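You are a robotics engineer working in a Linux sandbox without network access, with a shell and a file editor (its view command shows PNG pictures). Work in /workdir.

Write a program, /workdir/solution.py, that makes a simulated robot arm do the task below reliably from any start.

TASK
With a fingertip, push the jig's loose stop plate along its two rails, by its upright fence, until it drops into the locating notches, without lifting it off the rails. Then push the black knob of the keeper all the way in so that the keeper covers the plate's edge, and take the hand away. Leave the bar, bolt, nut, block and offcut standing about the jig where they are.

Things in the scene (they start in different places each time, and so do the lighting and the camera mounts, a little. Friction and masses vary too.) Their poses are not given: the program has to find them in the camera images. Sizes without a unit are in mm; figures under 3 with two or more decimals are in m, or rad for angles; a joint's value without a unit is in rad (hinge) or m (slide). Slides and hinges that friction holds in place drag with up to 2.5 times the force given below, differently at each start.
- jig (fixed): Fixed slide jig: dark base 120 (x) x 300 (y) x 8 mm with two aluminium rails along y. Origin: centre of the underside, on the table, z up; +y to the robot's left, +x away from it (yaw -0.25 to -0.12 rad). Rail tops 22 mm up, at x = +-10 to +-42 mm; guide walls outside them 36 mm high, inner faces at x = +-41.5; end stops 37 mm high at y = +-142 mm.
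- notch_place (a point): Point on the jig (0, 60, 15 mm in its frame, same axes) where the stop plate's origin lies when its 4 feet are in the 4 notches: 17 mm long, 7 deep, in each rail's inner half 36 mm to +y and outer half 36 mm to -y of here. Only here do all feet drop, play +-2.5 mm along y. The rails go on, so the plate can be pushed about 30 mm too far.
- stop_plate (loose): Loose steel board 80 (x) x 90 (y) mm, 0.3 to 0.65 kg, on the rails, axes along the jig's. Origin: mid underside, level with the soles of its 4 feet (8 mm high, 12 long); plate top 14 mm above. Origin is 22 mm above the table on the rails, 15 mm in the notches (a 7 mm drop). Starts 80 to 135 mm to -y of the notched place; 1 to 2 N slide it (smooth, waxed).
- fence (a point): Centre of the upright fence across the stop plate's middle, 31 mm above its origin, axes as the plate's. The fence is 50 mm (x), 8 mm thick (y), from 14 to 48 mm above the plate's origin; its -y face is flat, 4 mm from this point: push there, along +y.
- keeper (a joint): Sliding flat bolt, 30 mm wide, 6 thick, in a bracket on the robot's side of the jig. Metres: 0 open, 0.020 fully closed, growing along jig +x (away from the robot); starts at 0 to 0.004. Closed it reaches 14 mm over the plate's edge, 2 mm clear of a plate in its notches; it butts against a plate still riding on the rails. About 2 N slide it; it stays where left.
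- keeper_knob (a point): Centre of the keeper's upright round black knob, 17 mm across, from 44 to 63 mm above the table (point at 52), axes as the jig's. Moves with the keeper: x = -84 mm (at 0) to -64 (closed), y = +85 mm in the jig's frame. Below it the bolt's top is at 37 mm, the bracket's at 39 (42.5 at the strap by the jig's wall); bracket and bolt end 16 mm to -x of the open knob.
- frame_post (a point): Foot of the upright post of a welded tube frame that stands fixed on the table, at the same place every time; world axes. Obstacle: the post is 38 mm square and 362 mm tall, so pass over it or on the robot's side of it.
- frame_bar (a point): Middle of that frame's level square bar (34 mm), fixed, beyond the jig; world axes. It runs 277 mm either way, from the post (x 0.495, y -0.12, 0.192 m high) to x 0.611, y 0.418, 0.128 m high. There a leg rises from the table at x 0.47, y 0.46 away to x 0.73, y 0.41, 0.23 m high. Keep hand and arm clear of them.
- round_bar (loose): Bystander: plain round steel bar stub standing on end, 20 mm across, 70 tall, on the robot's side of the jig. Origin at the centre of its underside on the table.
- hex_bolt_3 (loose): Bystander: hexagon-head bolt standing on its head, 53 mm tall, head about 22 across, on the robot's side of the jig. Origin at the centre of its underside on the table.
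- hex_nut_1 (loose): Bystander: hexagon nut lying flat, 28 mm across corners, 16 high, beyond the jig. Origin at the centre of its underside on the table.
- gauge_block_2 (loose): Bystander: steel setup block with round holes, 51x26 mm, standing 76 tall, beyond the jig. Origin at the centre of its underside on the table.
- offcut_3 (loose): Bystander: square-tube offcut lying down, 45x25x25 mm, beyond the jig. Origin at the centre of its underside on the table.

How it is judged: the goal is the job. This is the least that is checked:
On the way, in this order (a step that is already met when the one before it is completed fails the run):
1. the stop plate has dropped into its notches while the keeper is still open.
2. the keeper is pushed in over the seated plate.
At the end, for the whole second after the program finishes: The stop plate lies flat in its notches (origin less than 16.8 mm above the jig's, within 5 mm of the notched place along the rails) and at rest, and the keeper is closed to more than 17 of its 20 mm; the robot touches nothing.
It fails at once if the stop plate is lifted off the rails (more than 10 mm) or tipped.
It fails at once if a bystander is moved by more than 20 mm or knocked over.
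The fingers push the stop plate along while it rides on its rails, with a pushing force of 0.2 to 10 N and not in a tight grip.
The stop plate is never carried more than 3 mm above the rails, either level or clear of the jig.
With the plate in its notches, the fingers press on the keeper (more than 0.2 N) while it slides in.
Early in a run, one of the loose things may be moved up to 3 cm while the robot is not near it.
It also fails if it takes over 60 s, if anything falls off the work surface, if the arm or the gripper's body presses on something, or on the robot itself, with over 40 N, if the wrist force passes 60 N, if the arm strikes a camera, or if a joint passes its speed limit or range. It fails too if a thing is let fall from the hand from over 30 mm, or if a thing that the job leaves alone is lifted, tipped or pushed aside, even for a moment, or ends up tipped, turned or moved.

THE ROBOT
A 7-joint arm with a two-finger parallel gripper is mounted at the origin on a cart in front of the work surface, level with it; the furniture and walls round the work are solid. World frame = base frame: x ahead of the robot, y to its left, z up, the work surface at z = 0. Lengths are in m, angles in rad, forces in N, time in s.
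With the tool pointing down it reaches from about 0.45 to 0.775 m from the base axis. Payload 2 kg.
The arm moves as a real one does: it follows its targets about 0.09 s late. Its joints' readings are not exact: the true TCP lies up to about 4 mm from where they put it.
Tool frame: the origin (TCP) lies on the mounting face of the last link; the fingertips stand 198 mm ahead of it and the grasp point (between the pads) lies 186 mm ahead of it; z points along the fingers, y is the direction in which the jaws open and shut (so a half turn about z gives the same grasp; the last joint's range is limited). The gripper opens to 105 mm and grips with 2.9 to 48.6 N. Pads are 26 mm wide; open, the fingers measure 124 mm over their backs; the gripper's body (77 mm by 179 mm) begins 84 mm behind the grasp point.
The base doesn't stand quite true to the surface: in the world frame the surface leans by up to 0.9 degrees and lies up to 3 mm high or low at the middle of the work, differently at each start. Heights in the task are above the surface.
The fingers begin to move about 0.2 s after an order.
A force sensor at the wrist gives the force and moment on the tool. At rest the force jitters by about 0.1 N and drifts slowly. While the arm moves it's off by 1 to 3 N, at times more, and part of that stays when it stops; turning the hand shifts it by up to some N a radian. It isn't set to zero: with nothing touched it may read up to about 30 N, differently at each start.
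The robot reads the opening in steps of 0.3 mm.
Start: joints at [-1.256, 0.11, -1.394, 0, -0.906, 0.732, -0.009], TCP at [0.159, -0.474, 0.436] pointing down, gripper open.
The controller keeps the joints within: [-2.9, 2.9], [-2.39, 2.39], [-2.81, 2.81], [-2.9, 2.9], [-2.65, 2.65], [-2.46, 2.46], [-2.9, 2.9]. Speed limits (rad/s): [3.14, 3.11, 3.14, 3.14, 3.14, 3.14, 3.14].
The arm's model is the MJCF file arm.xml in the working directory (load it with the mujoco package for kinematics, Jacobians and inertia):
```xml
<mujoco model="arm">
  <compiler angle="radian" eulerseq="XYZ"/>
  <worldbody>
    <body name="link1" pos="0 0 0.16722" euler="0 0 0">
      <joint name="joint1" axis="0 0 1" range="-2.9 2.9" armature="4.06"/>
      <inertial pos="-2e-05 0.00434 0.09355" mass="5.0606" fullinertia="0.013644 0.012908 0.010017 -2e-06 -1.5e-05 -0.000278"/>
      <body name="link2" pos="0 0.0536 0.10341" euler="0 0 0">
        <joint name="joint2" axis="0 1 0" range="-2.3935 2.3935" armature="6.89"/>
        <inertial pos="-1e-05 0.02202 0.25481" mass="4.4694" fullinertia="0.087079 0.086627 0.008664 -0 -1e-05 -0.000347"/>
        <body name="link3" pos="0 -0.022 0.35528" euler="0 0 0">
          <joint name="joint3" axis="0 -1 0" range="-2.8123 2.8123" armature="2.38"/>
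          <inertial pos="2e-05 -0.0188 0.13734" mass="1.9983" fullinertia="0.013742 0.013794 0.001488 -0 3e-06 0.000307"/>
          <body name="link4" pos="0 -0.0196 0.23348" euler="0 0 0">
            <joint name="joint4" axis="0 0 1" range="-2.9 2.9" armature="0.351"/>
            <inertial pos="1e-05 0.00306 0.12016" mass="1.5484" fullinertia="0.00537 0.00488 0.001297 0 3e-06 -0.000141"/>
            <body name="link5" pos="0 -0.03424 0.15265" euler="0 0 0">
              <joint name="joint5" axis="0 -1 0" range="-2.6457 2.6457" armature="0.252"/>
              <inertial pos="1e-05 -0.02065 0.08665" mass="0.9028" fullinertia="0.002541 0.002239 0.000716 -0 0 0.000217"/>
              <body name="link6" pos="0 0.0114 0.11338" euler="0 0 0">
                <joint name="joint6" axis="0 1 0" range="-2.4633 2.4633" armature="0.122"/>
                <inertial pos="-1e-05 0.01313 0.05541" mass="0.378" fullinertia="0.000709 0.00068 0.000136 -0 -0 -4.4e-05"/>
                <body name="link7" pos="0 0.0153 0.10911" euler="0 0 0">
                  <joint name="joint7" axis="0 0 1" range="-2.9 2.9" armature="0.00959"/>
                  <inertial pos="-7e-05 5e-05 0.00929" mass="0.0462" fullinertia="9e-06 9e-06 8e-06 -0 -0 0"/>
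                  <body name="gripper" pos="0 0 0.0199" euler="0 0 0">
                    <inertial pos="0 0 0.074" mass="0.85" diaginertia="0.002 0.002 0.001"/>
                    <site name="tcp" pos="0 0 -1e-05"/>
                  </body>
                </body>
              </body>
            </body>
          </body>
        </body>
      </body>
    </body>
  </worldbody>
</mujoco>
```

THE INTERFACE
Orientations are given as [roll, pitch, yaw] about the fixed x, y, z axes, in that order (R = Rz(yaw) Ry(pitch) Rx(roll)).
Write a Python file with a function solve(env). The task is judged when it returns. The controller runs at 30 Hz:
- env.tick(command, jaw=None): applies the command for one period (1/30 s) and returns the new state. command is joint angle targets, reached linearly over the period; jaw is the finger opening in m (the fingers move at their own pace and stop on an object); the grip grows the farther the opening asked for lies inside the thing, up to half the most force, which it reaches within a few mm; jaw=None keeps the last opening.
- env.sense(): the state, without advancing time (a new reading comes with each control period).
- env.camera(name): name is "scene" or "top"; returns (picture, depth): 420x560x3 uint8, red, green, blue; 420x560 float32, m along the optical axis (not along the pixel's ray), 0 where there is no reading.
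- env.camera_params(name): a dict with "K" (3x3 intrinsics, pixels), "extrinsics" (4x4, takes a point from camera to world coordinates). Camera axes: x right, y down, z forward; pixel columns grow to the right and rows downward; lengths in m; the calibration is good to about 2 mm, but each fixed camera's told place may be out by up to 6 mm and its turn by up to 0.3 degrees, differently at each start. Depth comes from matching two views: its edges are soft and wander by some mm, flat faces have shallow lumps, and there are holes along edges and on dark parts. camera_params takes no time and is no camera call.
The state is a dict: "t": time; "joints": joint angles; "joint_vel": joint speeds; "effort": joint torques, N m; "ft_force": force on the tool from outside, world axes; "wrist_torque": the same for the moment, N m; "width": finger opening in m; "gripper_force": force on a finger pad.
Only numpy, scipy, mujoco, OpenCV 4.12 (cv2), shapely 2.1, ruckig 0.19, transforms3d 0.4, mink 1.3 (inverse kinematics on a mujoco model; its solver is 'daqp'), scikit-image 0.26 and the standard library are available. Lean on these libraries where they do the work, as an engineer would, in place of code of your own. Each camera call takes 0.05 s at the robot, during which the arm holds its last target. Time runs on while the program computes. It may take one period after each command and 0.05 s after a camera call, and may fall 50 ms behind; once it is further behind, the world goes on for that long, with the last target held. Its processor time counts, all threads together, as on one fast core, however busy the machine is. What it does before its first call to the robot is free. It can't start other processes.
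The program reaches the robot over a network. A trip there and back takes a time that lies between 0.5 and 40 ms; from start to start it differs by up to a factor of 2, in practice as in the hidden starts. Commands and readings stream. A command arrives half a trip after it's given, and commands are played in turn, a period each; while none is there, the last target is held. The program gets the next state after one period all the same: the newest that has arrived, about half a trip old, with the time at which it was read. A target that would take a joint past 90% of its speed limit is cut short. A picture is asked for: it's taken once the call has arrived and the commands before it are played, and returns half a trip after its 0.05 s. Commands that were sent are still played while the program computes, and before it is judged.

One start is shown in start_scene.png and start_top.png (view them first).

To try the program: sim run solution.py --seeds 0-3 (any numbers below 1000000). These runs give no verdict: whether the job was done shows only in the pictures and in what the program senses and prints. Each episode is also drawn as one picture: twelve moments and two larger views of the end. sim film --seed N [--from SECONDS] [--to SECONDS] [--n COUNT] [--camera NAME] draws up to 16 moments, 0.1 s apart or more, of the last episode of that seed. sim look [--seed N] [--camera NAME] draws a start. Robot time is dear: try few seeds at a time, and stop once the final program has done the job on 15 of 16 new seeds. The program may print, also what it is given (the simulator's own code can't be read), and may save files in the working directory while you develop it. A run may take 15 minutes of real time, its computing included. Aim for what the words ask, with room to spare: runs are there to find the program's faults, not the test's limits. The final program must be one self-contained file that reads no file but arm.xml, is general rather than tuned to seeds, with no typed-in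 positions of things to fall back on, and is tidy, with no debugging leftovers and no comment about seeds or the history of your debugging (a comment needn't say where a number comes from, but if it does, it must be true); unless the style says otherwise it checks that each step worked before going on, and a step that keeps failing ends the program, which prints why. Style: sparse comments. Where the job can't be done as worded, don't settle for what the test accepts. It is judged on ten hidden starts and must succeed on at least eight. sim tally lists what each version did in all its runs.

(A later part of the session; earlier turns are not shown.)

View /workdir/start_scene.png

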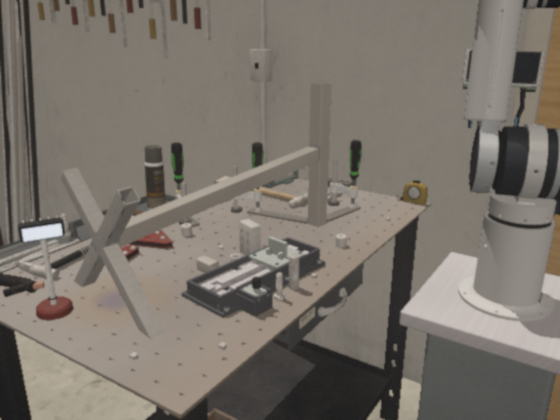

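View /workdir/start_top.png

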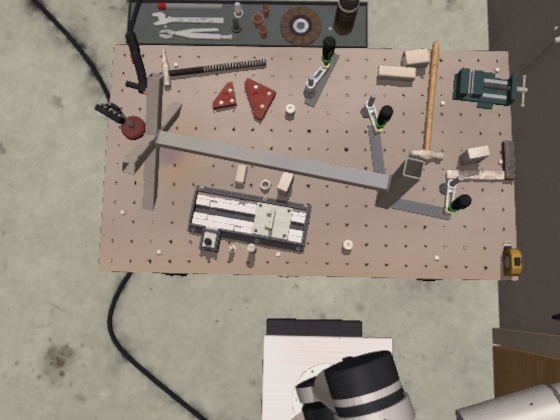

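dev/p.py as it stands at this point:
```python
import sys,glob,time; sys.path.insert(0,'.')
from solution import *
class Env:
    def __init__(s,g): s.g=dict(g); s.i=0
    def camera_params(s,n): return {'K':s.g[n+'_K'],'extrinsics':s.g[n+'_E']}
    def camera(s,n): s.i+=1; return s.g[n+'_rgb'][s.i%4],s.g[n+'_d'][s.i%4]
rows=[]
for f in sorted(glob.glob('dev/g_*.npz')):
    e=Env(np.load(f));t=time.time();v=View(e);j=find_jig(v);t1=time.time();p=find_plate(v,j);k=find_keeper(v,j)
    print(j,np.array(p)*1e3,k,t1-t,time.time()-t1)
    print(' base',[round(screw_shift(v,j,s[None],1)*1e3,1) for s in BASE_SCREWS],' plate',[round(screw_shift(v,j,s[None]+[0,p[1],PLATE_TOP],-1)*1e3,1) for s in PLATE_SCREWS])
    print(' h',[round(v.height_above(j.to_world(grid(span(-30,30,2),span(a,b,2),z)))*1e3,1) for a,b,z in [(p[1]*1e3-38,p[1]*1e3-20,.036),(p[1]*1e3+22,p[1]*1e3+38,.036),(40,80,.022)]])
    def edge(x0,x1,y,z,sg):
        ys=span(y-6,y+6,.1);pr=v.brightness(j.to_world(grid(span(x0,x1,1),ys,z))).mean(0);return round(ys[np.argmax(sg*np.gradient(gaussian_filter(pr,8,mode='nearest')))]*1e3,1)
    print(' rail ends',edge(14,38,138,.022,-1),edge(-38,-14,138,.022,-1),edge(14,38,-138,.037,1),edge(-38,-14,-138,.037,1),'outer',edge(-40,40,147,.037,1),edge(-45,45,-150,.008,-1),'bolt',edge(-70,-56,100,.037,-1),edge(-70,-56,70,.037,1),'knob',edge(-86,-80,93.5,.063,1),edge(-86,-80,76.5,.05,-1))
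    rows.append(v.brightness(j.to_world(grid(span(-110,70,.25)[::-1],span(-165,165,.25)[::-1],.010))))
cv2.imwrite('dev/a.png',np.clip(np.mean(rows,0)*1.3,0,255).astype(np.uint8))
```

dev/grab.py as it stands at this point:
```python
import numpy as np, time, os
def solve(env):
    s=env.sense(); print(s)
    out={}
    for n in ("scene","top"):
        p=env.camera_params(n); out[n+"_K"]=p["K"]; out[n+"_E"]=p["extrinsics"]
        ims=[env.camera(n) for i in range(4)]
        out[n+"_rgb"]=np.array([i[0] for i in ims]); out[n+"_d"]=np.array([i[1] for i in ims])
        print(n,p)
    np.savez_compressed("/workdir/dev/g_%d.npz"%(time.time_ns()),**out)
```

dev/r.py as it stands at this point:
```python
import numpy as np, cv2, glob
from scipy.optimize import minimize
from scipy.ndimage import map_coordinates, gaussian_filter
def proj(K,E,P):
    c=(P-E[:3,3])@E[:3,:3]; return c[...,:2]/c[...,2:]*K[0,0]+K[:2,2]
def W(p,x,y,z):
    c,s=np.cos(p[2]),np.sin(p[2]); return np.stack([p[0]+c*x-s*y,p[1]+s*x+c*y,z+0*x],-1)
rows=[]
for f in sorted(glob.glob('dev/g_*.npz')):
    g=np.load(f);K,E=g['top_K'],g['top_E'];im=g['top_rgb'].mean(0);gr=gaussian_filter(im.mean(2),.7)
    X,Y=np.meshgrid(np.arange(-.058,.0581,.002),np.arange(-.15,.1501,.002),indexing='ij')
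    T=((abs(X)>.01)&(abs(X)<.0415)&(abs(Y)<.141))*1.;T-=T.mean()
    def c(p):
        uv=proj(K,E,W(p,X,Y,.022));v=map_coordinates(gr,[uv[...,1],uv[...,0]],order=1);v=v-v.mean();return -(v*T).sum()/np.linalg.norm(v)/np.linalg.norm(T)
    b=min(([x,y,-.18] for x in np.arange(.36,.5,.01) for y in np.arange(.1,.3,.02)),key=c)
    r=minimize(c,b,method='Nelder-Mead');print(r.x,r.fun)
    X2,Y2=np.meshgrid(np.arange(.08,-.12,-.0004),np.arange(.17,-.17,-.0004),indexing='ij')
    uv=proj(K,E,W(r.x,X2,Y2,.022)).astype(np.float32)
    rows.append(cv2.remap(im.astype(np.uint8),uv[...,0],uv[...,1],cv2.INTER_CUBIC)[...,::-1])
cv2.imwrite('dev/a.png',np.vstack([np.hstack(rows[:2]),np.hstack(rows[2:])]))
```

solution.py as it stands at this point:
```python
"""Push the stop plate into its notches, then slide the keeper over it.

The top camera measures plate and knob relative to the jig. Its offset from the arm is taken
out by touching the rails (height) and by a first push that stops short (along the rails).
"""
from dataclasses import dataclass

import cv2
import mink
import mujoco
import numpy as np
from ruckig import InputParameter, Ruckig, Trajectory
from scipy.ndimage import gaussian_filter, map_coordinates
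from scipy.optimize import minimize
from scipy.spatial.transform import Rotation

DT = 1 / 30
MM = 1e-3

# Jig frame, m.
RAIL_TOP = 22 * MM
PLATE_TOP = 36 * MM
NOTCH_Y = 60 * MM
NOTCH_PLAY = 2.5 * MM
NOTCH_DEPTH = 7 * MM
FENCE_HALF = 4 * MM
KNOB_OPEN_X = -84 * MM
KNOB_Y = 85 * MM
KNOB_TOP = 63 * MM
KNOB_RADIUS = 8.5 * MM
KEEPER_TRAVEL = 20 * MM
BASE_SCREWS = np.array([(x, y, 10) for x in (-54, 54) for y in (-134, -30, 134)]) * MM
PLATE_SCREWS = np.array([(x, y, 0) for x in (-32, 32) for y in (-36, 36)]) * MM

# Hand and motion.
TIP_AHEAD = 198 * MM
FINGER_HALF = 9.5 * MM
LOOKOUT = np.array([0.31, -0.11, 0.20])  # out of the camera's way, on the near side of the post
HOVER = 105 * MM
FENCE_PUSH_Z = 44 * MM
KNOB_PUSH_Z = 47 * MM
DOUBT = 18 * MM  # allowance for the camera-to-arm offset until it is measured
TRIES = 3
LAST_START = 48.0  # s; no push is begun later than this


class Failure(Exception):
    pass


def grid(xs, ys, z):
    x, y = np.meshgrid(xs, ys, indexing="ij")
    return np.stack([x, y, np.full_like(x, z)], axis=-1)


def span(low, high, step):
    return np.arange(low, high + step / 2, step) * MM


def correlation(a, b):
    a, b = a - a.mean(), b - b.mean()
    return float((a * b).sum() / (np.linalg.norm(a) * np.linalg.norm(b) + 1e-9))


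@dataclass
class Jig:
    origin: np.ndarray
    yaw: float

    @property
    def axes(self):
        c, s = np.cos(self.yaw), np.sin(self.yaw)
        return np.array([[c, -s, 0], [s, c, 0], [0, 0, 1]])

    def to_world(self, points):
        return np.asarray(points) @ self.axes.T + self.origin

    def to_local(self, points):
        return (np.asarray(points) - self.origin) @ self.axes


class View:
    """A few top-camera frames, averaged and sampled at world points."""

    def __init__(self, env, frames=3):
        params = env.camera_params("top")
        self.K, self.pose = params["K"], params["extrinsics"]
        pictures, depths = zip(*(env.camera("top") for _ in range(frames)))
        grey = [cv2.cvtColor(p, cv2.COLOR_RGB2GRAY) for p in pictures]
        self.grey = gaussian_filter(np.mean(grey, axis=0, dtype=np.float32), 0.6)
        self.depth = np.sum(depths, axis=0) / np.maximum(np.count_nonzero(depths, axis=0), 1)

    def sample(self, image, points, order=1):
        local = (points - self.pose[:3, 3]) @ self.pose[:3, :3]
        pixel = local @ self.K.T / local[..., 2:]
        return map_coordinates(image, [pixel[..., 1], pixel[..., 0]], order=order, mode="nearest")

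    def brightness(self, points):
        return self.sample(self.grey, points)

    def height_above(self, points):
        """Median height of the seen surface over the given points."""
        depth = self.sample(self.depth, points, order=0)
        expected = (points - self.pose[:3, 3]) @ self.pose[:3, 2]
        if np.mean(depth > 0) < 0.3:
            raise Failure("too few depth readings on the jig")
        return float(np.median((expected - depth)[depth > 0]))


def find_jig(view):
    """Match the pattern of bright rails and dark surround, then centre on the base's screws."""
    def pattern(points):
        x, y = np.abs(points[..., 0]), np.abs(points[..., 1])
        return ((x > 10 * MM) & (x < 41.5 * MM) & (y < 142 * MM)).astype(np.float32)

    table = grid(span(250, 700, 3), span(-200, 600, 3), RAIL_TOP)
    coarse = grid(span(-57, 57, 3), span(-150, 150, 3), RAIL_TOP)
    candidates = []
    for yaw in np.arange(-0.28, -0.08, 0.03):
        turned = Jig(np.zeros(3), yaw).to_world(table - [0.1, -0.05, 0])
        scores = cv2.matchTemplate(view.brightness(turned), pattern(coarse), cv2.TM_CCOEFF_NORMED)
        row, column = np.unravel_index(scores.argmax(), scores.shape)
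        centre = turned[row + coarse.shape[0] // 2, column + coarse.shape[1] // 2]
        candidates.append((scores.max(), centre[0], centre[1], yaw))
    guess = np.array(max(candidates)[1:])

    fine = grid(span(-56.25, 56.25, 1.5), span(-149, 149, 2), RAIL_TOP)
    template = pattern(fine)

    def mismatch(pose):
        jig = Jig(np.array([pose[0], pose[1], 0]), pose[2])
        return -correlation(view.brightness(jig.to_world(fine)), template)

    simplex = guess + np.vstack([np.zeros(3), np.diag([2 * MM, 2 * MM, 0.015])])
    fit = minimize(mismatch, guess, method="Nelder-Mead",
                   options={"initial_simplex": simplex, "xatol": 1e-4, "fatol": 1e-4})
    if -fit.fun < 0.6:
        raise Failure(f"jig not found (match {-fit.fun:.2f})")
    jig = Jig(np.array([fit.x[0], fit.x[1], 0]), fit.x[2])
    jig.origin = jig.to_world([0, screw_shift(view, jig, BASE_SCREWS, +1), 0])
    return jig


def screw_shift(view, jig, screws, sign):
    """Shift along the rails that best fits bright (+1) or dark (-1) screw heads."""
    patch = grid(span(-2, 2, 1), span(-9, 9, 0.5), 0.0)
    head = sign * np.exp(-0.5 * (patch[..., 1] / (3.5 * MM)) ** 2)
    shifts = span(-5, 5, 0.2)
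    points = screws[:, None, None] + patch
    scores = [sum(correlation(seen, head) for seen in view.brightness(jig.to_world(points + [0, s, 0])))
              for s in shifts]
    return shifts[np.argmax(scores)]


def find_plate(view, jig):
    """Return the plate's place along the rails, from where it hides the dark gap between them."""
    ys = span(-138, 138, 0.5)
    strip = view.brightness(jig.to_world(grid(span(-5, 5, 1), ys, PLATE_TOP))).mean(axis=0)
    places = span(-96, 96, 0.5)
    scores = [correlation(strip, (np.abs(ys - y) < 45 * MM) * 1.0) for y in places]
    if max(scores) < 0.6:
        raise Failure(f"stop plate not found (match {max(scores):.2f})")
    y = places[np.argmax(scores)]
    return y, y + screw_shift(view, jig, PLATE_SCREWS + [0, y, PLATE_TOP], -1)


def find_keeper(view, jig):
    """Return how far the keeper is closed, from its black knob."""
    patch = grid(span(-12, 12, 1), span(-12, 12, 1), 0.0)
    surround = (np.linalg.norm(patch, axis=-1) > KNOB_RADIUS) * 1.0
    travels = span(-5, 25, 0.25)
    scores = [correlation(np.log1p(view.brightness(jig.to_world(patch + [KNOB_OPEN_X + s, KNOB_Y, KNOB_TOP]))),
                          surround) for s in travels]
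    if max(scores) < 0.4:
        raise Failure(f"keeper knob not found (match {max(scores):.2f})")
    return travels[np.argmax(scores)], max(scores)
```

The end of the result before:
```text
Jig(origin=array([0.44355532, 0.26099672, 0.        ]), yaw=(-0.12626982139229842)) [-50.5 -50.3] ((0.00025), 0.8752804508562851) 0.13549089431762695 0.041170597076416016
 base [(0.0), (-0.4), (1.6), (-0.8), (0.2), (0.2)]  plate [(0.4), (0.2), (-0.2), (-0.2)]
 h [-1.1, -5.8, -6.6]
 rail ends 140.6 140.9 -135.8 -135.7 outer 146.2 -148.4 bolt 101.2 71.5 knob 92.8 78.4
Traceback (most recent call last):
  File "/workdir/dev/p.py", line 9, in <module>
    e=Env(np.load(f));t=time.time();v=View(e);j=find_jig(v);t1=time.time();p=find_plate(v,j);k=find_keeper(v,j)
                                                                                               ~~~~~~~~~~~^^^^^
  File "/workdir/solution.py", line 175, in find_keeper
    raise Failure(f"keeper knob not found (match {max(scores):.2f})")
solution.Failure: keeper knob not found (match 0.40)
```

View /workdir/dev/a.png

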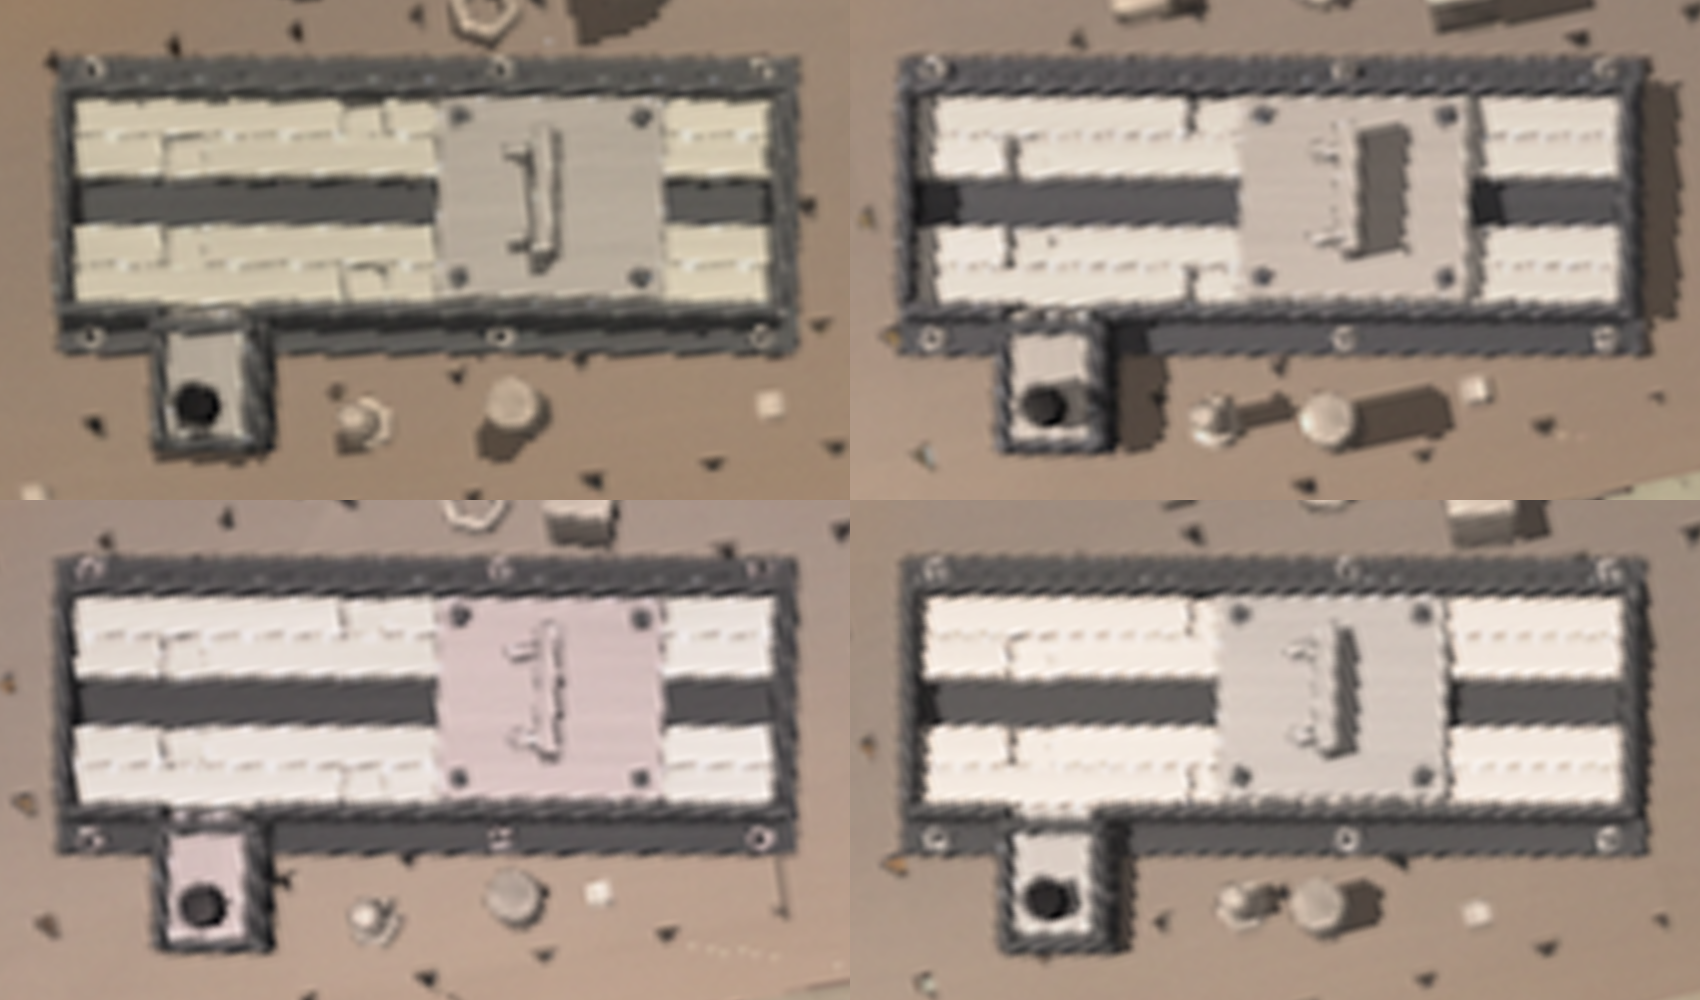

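```bash
cd /workdir; sed -i 's/; print(s)//; /print(n,p)/d; s/("scene","top")/("top",)/' dev/grab.py; sim run dev/grab.py --seeds 4-9 | grep seed
cat > dev/p2.py <<'E'
import sys,glob,time; sys.path.insert(0,'.')
import solution
from solution import *
exec(open('dev/p.py').read().split('rows=[]')[0].split('from solution import *')[1])
solution.screw_shift=lambda *a:0
rows=[]
for f in sorted(glob.glob('dev/g_*.npz')):
    e=Env(np.load(f));v=View(e);j=find_jig(v)
    h=v.height_above(j.to_world(grid(span(14,38,2),span(40,125,2),.022)))/2+v.height_above(j.to_world(grid(span(-38,-14,2),span(40,125,2),.022)))/2
    c=v.pose[:3,3]; p=j.origin+[0,0,.022]; j.origin=c+(p-c)*(1-h/(c[2]-.022))-[0,0,.022]
    v.grey=cv2.cvtColor(e.g['top_rgb'].mean(0).astype(np.float32),cv2.COLOR_RGB2GRAY)
    def edge(x0,x1,y,z,sg):
        ys=span(y-6,y+6,.1);pr=v.brightness(j.to_world(grid(span(x0,x1,1),ys,z))).mean(0);return round(float(ys[np.argmax(sg*np.gradient(gaussian_filter(pr,8,mode='nearest')))]*1e3),1)
    def ring(x,y):
        pa=grid(span(-5,5,.5),span(-7,7,.5),0.);r=np.linalg.norm(pa,axis=-1)*1e3;T=np.exp(-.5*((r-3.3)/1.5)**2)
        _,a,b=max((correlation(v.brightness(j.to_world(pa+[x*MM+a,y*MM+b,.012])),T),a,b) for a in span(-3,3,.5) for b in span(-6,6,.2))
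        return round(float(y+b*1e3),1)
    print(j.origin.round(3),'ends',edge(14,38,138,.022,-1),edge(-38,-14,-138,.037,1),'outer',edge(-40,40,147,.037,1),edge(-45,45,-150,.008,-1),'bolt',edge(-70,-56,100,.037,-1),edge(-70,-56,70,.037,1),'scr',[ring(x,y) for y in (134,-30,-134) for x in (-54,54)])
    X=grid(span(-110,70,.4)[::-1],span(-165,165,.4)[::-1],.012)
    P=j.to_world(X);l=(P-v.pose[:3,3])@v.pose[:3,:3];px=(l@v.K.T/l[...,2:]).astype(np.float32)
    im=cv2.remap(e.g['top_rgb'].mean(0).astype(np.uint8),px[...,0],px[...,1],cv2.INTER_LINEAR)[...,::-1].copy()
    rows.append(im)
cv2.imwrite('dev/a.png',np.vstack([np.hstack(rows[i:i+2]) for i in (4,6,8)]))
E
python3 dev/p2.py
```

View /workdir/dev/a.png

```text
seed 4: ran (1.78 s, 0.22 s of it while the program computed)
seed 5: ran (1.76 s, 0.18 s of it while the program computed)
seed 6: ran (1.92 s, 0.33 s of it while the program computed)
seed 7: ran (1.78 s, 0.22 s of it while the program computed)
seed 8: ran (1.92 s, 0.31 s of it while the program computed)
seed 9: ran (1.9 s, 0.29 s of it while the program computed)
[ 0.444  0.262 -0.003] ends 140.8 -136.1 outer 142.2 -148.9 bolt 101.3 71.8 scr [136.6, 136.2, -28.8, -28.8, -133.8, -133.8]
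[0.446 0.189 0.006] ends 135.2 -137.0 outer 143.4 -147.2 bolt 102.0 73.0 scr [138.6, 138.4, -26.6, -26.0, -131.4, -131.4]
[ 0.437  0.178 -0.005] ends 140.9 -138.5 outer 147.1 -149.3 bolt 101.2 71.4 scr [137.0, 136.4, -28.8, -28.8, -134.4, -128.2]
[0.453 0.185 0.012] ends 139.2 -136.7 outer 146.6 -148.6 bolt 101.3 71.8 scr [136.8, 137.0, -27.4, -27.2, -131.8, -131.8]
[ 0.453  0.211 -0.002] ends 140.5 -137.6 outer 147.0 -148.4 bolt 101.5 72.1 scr [137.0, 136.6, -28.2, -28.2, -133.4, -133.6]
[0.454 0.239 0.003] ends 140.4 -136.7 outer 145.9 -148.5 bolt 100.2 71.1 scr [136.2, 135.8, -28.4, -28.4, -133.2, -133.4]
[0.452 0.249 0.003] ends 141.0 -138.5 outer 146.9 -149.3 bolt 100.5 71.2 scr [136.8, 137.0, -28.8, -28.8, -134.0, -134.4]
[0.45  0.191 0.002] ends 140.7 -138.3 outer 146.8 -149.5 bolt 101.2 72.2 scr [137.2, 136.2, -28.6, -28.8, -134.2, -134.0]
[ 0.464  0.19  -0.004] ends 140.2 -137.7 outer 147.2 -149.2 bolt 101.8 72.3 scr [137.2, 136.2, -29.0, -29.0, -133.6, -134.2]
[ 0.443  0.256 -0.003] ends 140.7 -138.5 outer 147.4 -149.1 bolt 101.7 72.4 scr [137.2, 136.6, -28.0, -28.8, -133.6, -133.6]
```

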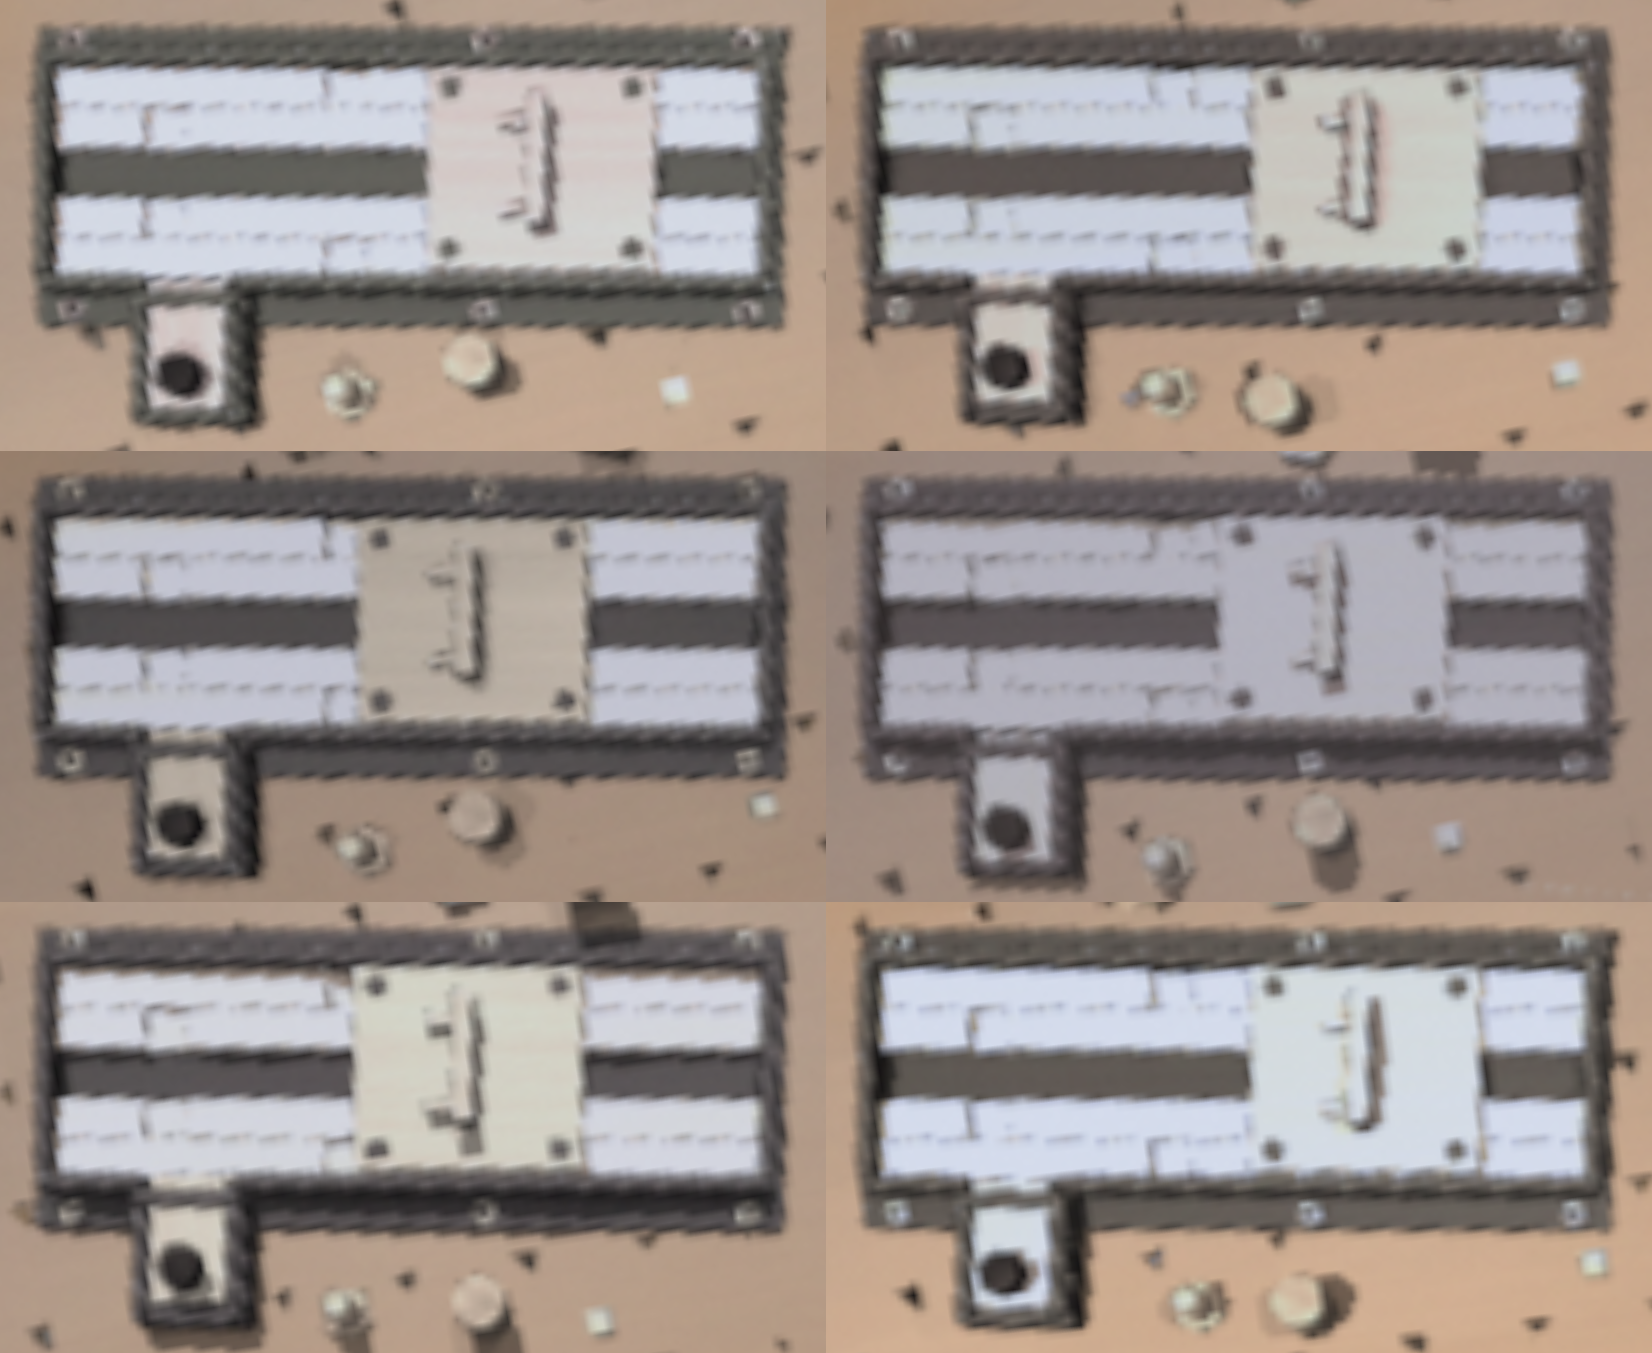

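```bash
cd /workdir; python3 - <<'E'
s=open('solution.py').read()
s=s.replace("(x, y, 10) for x in (-54, 54) for y in (-134, -30, 134)","(x, y, 12) for x in (-54, 54) for y in (-135, -30, 135)")
s=s.replace("self.grey = gaussian_filter(np.mean(grey, axis=0, dtype=np.float32), 0.6)","self.grey = np.mean(grey, axis=0, dtype=np.float32)")
s=s.replace("import gaussian_filter, map_coordinates","import map_coordinates")
a=s.index("    jig.origin = jig.to_world([0, screw_shift")
s=s[:a]+'''
    # Slide along the line of sight to the height that the depth picture gives the rails.
    rails = grid(np.r_[span(-38, -14, 2), span(14, 38, 2)], span(60, 125, 2), RAIL_TOP)
    rise = view.height_above(jig.to_world(rails))
    sight = view.pose[:3, 3] - jig.to_world([0, 0, RAIL_TOP])
    jig.origin = jig.origin + sight * rise / sight[2]

    shift = screw_shift(view, jig, BASE_SCREWS, lambda r: np.exp(-0.5 * ((r - 3.3 * MM) / (1.5 * MM)) ** 2))
    jig.origin = jig.to_world([0, shift, 0])
    return jig


def best_match(view, jig, centre, xs, ys, radius, profile):
    """Search xs, ys about centre for a round mark with this radial profile: (score, dx, dy)."""
    step = 0.25
    patch = span(-radius, radius, step)
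    template = profile(np.linalg.norm(grid(patch, patch, 0.0), axis=-1)).astype(np.float32)
    area = grid(span(xs[0] - radius, xs[1] + radius, step), span(ys[0] - radius, ys[1] + radius, step), 0.0)
    scores = cv2.matchTemplate(view.brightness(jig.to_world(area + centre)), template, cv2.TM_CCOEFF_NORMED)
    row, column = np.unravel_index(scores.argmax(), scores.shape)
    return scores.max(), (xs[0] + row * step) * MM, (ys[0] + column * step) * MM


def screw_shift(view, jig, screws, profile):
    """How far along the rails the screw heads are seen from where they were expected."""
    shifts = np.array([best_match(view, jig, s, (-2.5, 2.5), (-6, 6), 6, profile)[2] for s in screws])
    agreeing = shifts[np.abs(shifts - np.median(shifts)) < 1.5 * MM]
    if 2 * len(agreeing) < len(shifts):
        raise Failure("the screw heads are not where they should be in the picture")
    return agreeing.mean()


def find_plate(view, jig, top=PLATE_TOP):
    """The plate's place along the rails: where it hides the gap between them, refined by its screws."""
    ys = span(-138, 138, 1)
    strip = view.brightness(jig.to_world(grid(span(-5, 5, 1), ys, top))).mean(axis=0)
    places = span(-96, 96, 1)
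    scores = [correlation(strip, (np.abs(ys - y) < 44.5 * MM) * 1.0) for y in places]
    if max(scores) < 0.5:
        raise Failure(f"stop plate not found (match {max(scores):.2f})")
    y = places[np.argmax(scores)]
    return y + screw_shift(view, jig, PLATE_SCREWS + [0, y, top], lambda r: -np.exp(-0.5 * (r / (2.5 * MM)) ** 2))


def find_keeper(view, jig):
    """How far the keeper is closed, from its black knob."""
    score, travel, _ = best_match(view, jig, [KNOB_OPEN_X, KNOB_Y, KNOB_TOP], (-5, 25), (-3, 3), 11.5,
                                  lambda r: r > KNOB_RADIUS)
    if score < 0.4:
        raise Failure(f"keeper knob not found (match {score:.2f})")
    return travel


def plate_drop(before, after, jig):
    """How far the plate's top lies below its riding height, using the bare rails seen earlier."""
    points = jig.to_world(grid(np.r_[span(-34, -16, 2), span(16, 34, 2)],
                               NOTCH_Y + np.r_[span(-32, -22, 2), span(24, 36, 2)], RAIL_TOP))
    return PLATE_TOP - RAIL_TOP - (after.height_above(points) - before.height_above(points))


class Arm:
    """Straight-line moves of the fingertip, with the tool pointing down."""

    def __init__(self, env):
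        self.env = env
        self.model = mujoco.MjModel.from_xml_path("arm.xml")
        self.data = mujoco.MjData(self.model)
        self.state = env.sense()
        self.config = mink.Configuration(self.model, np.array(self.state["joints"]))
        self.reach = mink.FrameTask("tcp", "site", position_cost=10.0, orientation_cost=3.0)
        self.posture = mink.PostureTask(self.model, cost=0.02 * np.array([0.01, 1, 1, 1, 1, 1, 0.01]))
        self.posture.set_target(self.config.q)
        self.limits = [mink.ConfigurationLimit(self.model)]
        self.target = self.tip()
        x_axis = self.data.site("tcp").xmat.reshape(3, 3)[:, 0]
        self.yaw = np.arctan2(x_axis[1], x_axis[0])

    def tip(self):
        self.data.qpos[:] = self.state["joints"]
        mujoco.mj_kinematics(self.model, self.data)
        tcp = self.data.site("tcp")
        return tcp.xpos + TIP_AHEAD * tcp.xmat.reshape(3, 3)[:, 2]

    def step(self, target, yaw):
        turn = mink.SO3.from_rpy_radians(np.pi, 0.0, yaw)
        self.reach.set_target(mink.SE3.from_rotation_and_translation(turn, target + [0, 0, TIP_AHEAD]))
        for _ in range(2):
            velocity = mink.solve_ik(self.config, [self.reach, self.posture], DT, "daqp", limits=self.limits)
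            self.config.integrate_inplace(velocity, DT)
        if np.linalg.norm(self.reach.compute_error(self.config)[:3]) > 2 * MM:
            raise Failure(f"cannot reach {np.round(target, 3)}")
        self.target, self.yaw = target, yaw
        self.state = self.env.tick(self.config.q, jaw=JAW)

    def hold(self, seconds):
        """Stand still; return the force read towards the end."""
        forces = []
        for _ in range(round(seconds / DT)):
            self.step(self.target, self.yaw)
            forces.append(self.state["ft_force"])
        return np.mean(forces[-3:], axis=0)

    def move(self, goal, yaw=None, speed=0.35, stop=None):
        """Move in a straight line; return True if stop() ended the move early."""
        start = np.r_[self.target, self.yaw]
        change = np.r_[goal, self.yaw if yaw is None else yaw] - start
        length = max(np.linalg.norm(change[:3]), 0.2 * abs(change[3]), 1e-6)
        plan, path = InputParameter(1), Trajectory(1)
        plan.current_position, plan.target_position = [0.0], [length]
        plan.max_velocity, plan.max_acceleration, plan.max_jerk = [speed], [1.2], [10.0]
        Ruckig(1).calculate(plan, path)
        for t in np.arange(DT, path.duration + DT, DT):
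            pose = start + change * path.at_time(min(t, path.duration))[0][0] / length
            self.step(pose[:3], pose[3])
            if stop and stop():
                return True
        return False

    def press(self, goal, speed, limit):
        """Move until the force against the motion has risen by limit; return the tip's place then, or None."""
        direction = (goal - self.target) / np.linalg.norm(goal - self.target)
        rest = self.hold(0.3)
        if self.move(goal, speed=speed, stop=lambda: (rest - self.state["ft_force"]) @ direction > limit):
            return self.tip()
        return None


class Job:
    def __init__(self, env):
        self.env = env
        self.arm = Arm(env)
        self.first_view = View(env)
        self.jig = find_jig(self.first_view)
        self.along = np.pi + self.jig.yaw  # a finger's back faces along the rails
        self.offset = np.zeros(3)  # where the arm reads a point of the jig, less where the camera sees it
        self.plate = find_plate(self.first_view, self.jig)

    def point(self, x, y, z):
        return self.jig.to_world(self.offset + [x, y, z])

    def withdraw(self):
        arm = self.arm
        arm.move(np.r_[arm.target[:2], max(arm.target[2], self.point(0, 0, HOVER)[2])])
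        arm.move(LOOKOUT, self.along)

    def look(self):
        self.withdraw()
        self.arm.hold(0.1)
        return View(self.env)

    def descend(self, x, y, z, yaw):
        self.arm.move(self.point(x, y, HOVER), yaw)
        if self.arm.press(self.point(x, y, z), 0.08, 10.0) is not None:
            raise Failure("the fingers met something on the way down")

    def check_time(self):
        if self.arm.state["t"] > LAST_START:
            raise Failure("out of time")

    def touch_rails(self):
        x, y = -12 * MM, 70 * MM
        self.descend(x, y, RAIL_TOP + 22 * MM, self.along)
        contact = self.arm.press(self.point(x, y, RAIL_TOP - 22 * MM), 0.015, 4.0)
        if contact is None:
            raise Failure("did not feel the rails")
        self.offset[2] = self.jig.to_local(contact)[2] - RAIL_TOP

    def push_plate(self, goal, margin, speed):
        """Push the plate to goal; return the fingertip's last place along the rails."""
        arm, behind = self.arm, FENCE_HALF + FINGER_HALF
        self.descend(0, self.plate - behind - margin, FENCE_PUSH_Z, self.along)
        if arm.press(self.point(0, goal - behind, FENCE_PUSH_Z), speed, 7.0) is None:
            arm.hold(0.4)
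        reached = self.jig.to_local(arm.tip())[1] + behind
        arm.move(arm.target - self.jig.axes[:, 1] * 8 * MM, speed=0.05)
        return reached

    def seat_plate(self):
        self.plate = find_plate(self.look(), self.jig)
        reached = self.push_plate(NOTCH_Y - DOUBT, DOUBT + 4 * MM, 0.04)
        self.plate = find_plate(self.look(), self.jig)
        self.offset[1] = reached - self.plate
        print('first', reached, self.plate, self.offset)
        if abs(self.offset[1]) > DOUBT + 5 * MM:
            raise Failure("the plate did not follow the finger")

        goal = NOTCH_Y
        for _ in range(TRIES):
            self.check_time()
            reached = self.push_plate(goal, 6 * MM, 0.015)
            view = self.look()
            self.plate = find_plate(view, self.jig, PLATE_TOP - NOTCH_DEPTH)
            drop = plate_drop(self.first_view, view, self.jig)
            print('second', reached - self.offset[1], self.plate, drop)
            if abs(self.plate - NOTCH_Y) < NOTCH_PLAY + MM and drop > NOTCH_DEPTH / 2:
                return view
            if self.plate > NOTCH_Y + NOTCH_PLAY + MM:
                raise Failure("the plate has gone past its notches")
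            goal += max(NOTCH_Y - self.plate, 1.5 * MM)
        raise Failure("the plate did not drop into its notches")

    def close_keeper(self, view):
        arm, behind = self.arm, KNOB_OPEN_X - KNOB_RADIUS - FINGER_HALF
        travel = find_keeper(view, self.jig)
        for _ in range(TRIES):
            self.check_time()
            self.descend(behind + travel - DOUBT, KNOB_Y, KNOB_PUSH_Z, self.along + np.pi / 2)
            c = arm.press(self.point(behind + KEEPER_TRAVEL + DOUBT, KNOB_Y, KNOB_PUSH_Z), 0.012, 11.0)
            arm.move(arm.target - self.jig.axes[:, 0] * 10 * MM, speed=0.05)
            travel = find_keeper(self.look(), self.jig)
            print('keeper', travel, None if c is None else self.jig.to_local(c)[0] - behind)
            if travel > KEEPER_TRAVEL - 2 * MM:
                return
        raise Failure(f"the keeper is closed only {travel / MM:.0f} mm")


def solve(env):
    job = None
    try:
        job = Job(env)
        job.arm.move(LOOKOUT, job.along)
        job.touch_rails()
        job.close_keeper(job.seat_plate())
        print("done: plate seated and keeper closed")
    except Failure as why:
        print(f"gave up: {why}")
        if job:
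            job.withdraw()
'''
s=s.replace("FINGER_HALF = 9.5 * MM\n","FINGER_HALF = 9.5 * MM\nJAW = 1 * MM\n").replace("from scipy.spatial.transform import Rotation\n","")
open('solution.py','w').write(s)
E
cat > dev/p.py <<'E'
import sys,glob,time; sys.path.insert(0,'.')
from solution import *
class Env:
    def __init__(s,g): s.g=dict(g); s.i=0; s.q=np.array([-1.256,0.11,-1.394,0,-0.906,0.732,-0.009]); s.log=[]
    def camera_params(s,n): return {'K':s.g[n+'_K'],'extrinsics':s.g[n+'_E']}
    def camera(s,n): s.i+=1; return s.g[n+'_rgb'][s.i%4],s.g[n+'_d'][s.i%4]
    def sense(s): return dict(t=len(s.log)/30,joints=s.q,ft_force=np.zeros(3))
    def tick(s,q,jaw=None): s.q=q.copy(); s.log.append(s.q); return s.sense()
rows=[]
for f in sorted(glob.glob('dev/g_*.npz')):
    e=Env(np.load(f));t=time.time();v=View(e);j=find_jig(v);t1=time.time();p=find_plate(v,j);k=find_keeper(v,j)
    print(j.origin.round(4),round(j.yaw,3),round(p*1e3,1),k*1e3,np.round(best_match(v, j, [KNOB_OPEN_X, KNOB_Y, KNOB_TOP], (-5, 25), (-3, 3), 11.5,lambda r: r > KNOB_RADIUS),4),round(t1-t,2),round(time.time()-t1,2))
J=Job(e);t=time.time();J.arm.move(LOOKOUT,J.along);print(len(e.log),time.time()-t,J.arm.tip(),e.q);J.push_plate(.04,.02,.04);J.look();J.descend(-.12,.085,.047,J.along+np.pi/2);print(e.q);J.look()
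L=np.array(e.log);print(len(L)/30,abs(np.diff(L,axis=0)).max(0)*30,L.min(0),L.max(0))
E
python3 dev/p.py
```

```text
[ 0.4441  0.2628 -0.0031] -0.126 -51.9 0.0 [ 0.8633  0.     -0.0015] 0.12 0.02
[0.4466 0.1921 0.0056] -0.24 -36.9 -0.25 [ 7.561e-01 -2.000e-04 -3.000e-03] 0.1 0.02
[ 0.4374  0.1791 -0.0044] -0.173 -51.7 -1.25 [ 0.8859 -0.0012 -0.0025] 0.11 0.01
[0.4541 0.1872 0.0123] -0.251 -25.7 2.75 [ 0.8305  0.0028 -0.003 ] 0.07 0.02
[ 0.4539  0.213  -0.0024] -0.243 -54.5 1.5 [ 0.8734  0.0015 -0.0025] 0.08 0.02
[0.4542 0.2405 0.0022] -0.217 -54.6 3.2500000000000004 [ 0.8596  0.0032 -0.003 ] 0.08 0.01
[0.4528 0.2507 0.0022] -0.219 -28.0 1.25 [ 0.8629  0.0012 -0.003 ] 0.08 0.01
[0.4499 0.1928 0.0011] -0.197 -40.9 -0.25 [ 8.547e-01 -2.000e-04 -2.000e-03] 0.09 0.02
[ 0.4647  0.1912 -0.0039] -0.148 -24.9 2.75 [ 0.8323  0.0028 -0.001 ] 0.08 0.01
[ 0.4435  0.2574 -0.0028] -0.147 -54.0 2.0 [ 0.867   0.002  -0.0023] 0.08 0.01
47 0.01904773712158203 [ 0.31000522 -0.1100018   0.20000395] [-3.54537752e-01 -3.40047499e-01 -1.86785069e+00 -3.10084556e-08
 -1.03895981e+00  5.74850448e-01 -2.07317280e-01]
[ 8.07731741e-01  2.40619339e-01 -1.70705933e+00  4.03387739e-07
 -7.48176271e-01  4.45754878e-01 -6.15844260e-01]
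16.066666666666666 [1.08482294e+00 7.04326568e-01 6.58457940e-01 4.79482674e-07
 2.73796996e-01 2.69511627e-01 9.94602188e-01] [-1.25592006e+00 -3.71259805e-01 -1.94771389e+00 -3.79552917e-08
 -1.04224122e+00  4.17034158e-01 -6.15844260e-01] [ 8.07731782e-01  3.34390602e-01 -1.39456619e+00  4.49737957e-07
 -7.29462703e-01  7.31562974e-01  7.03836957e-01]
```

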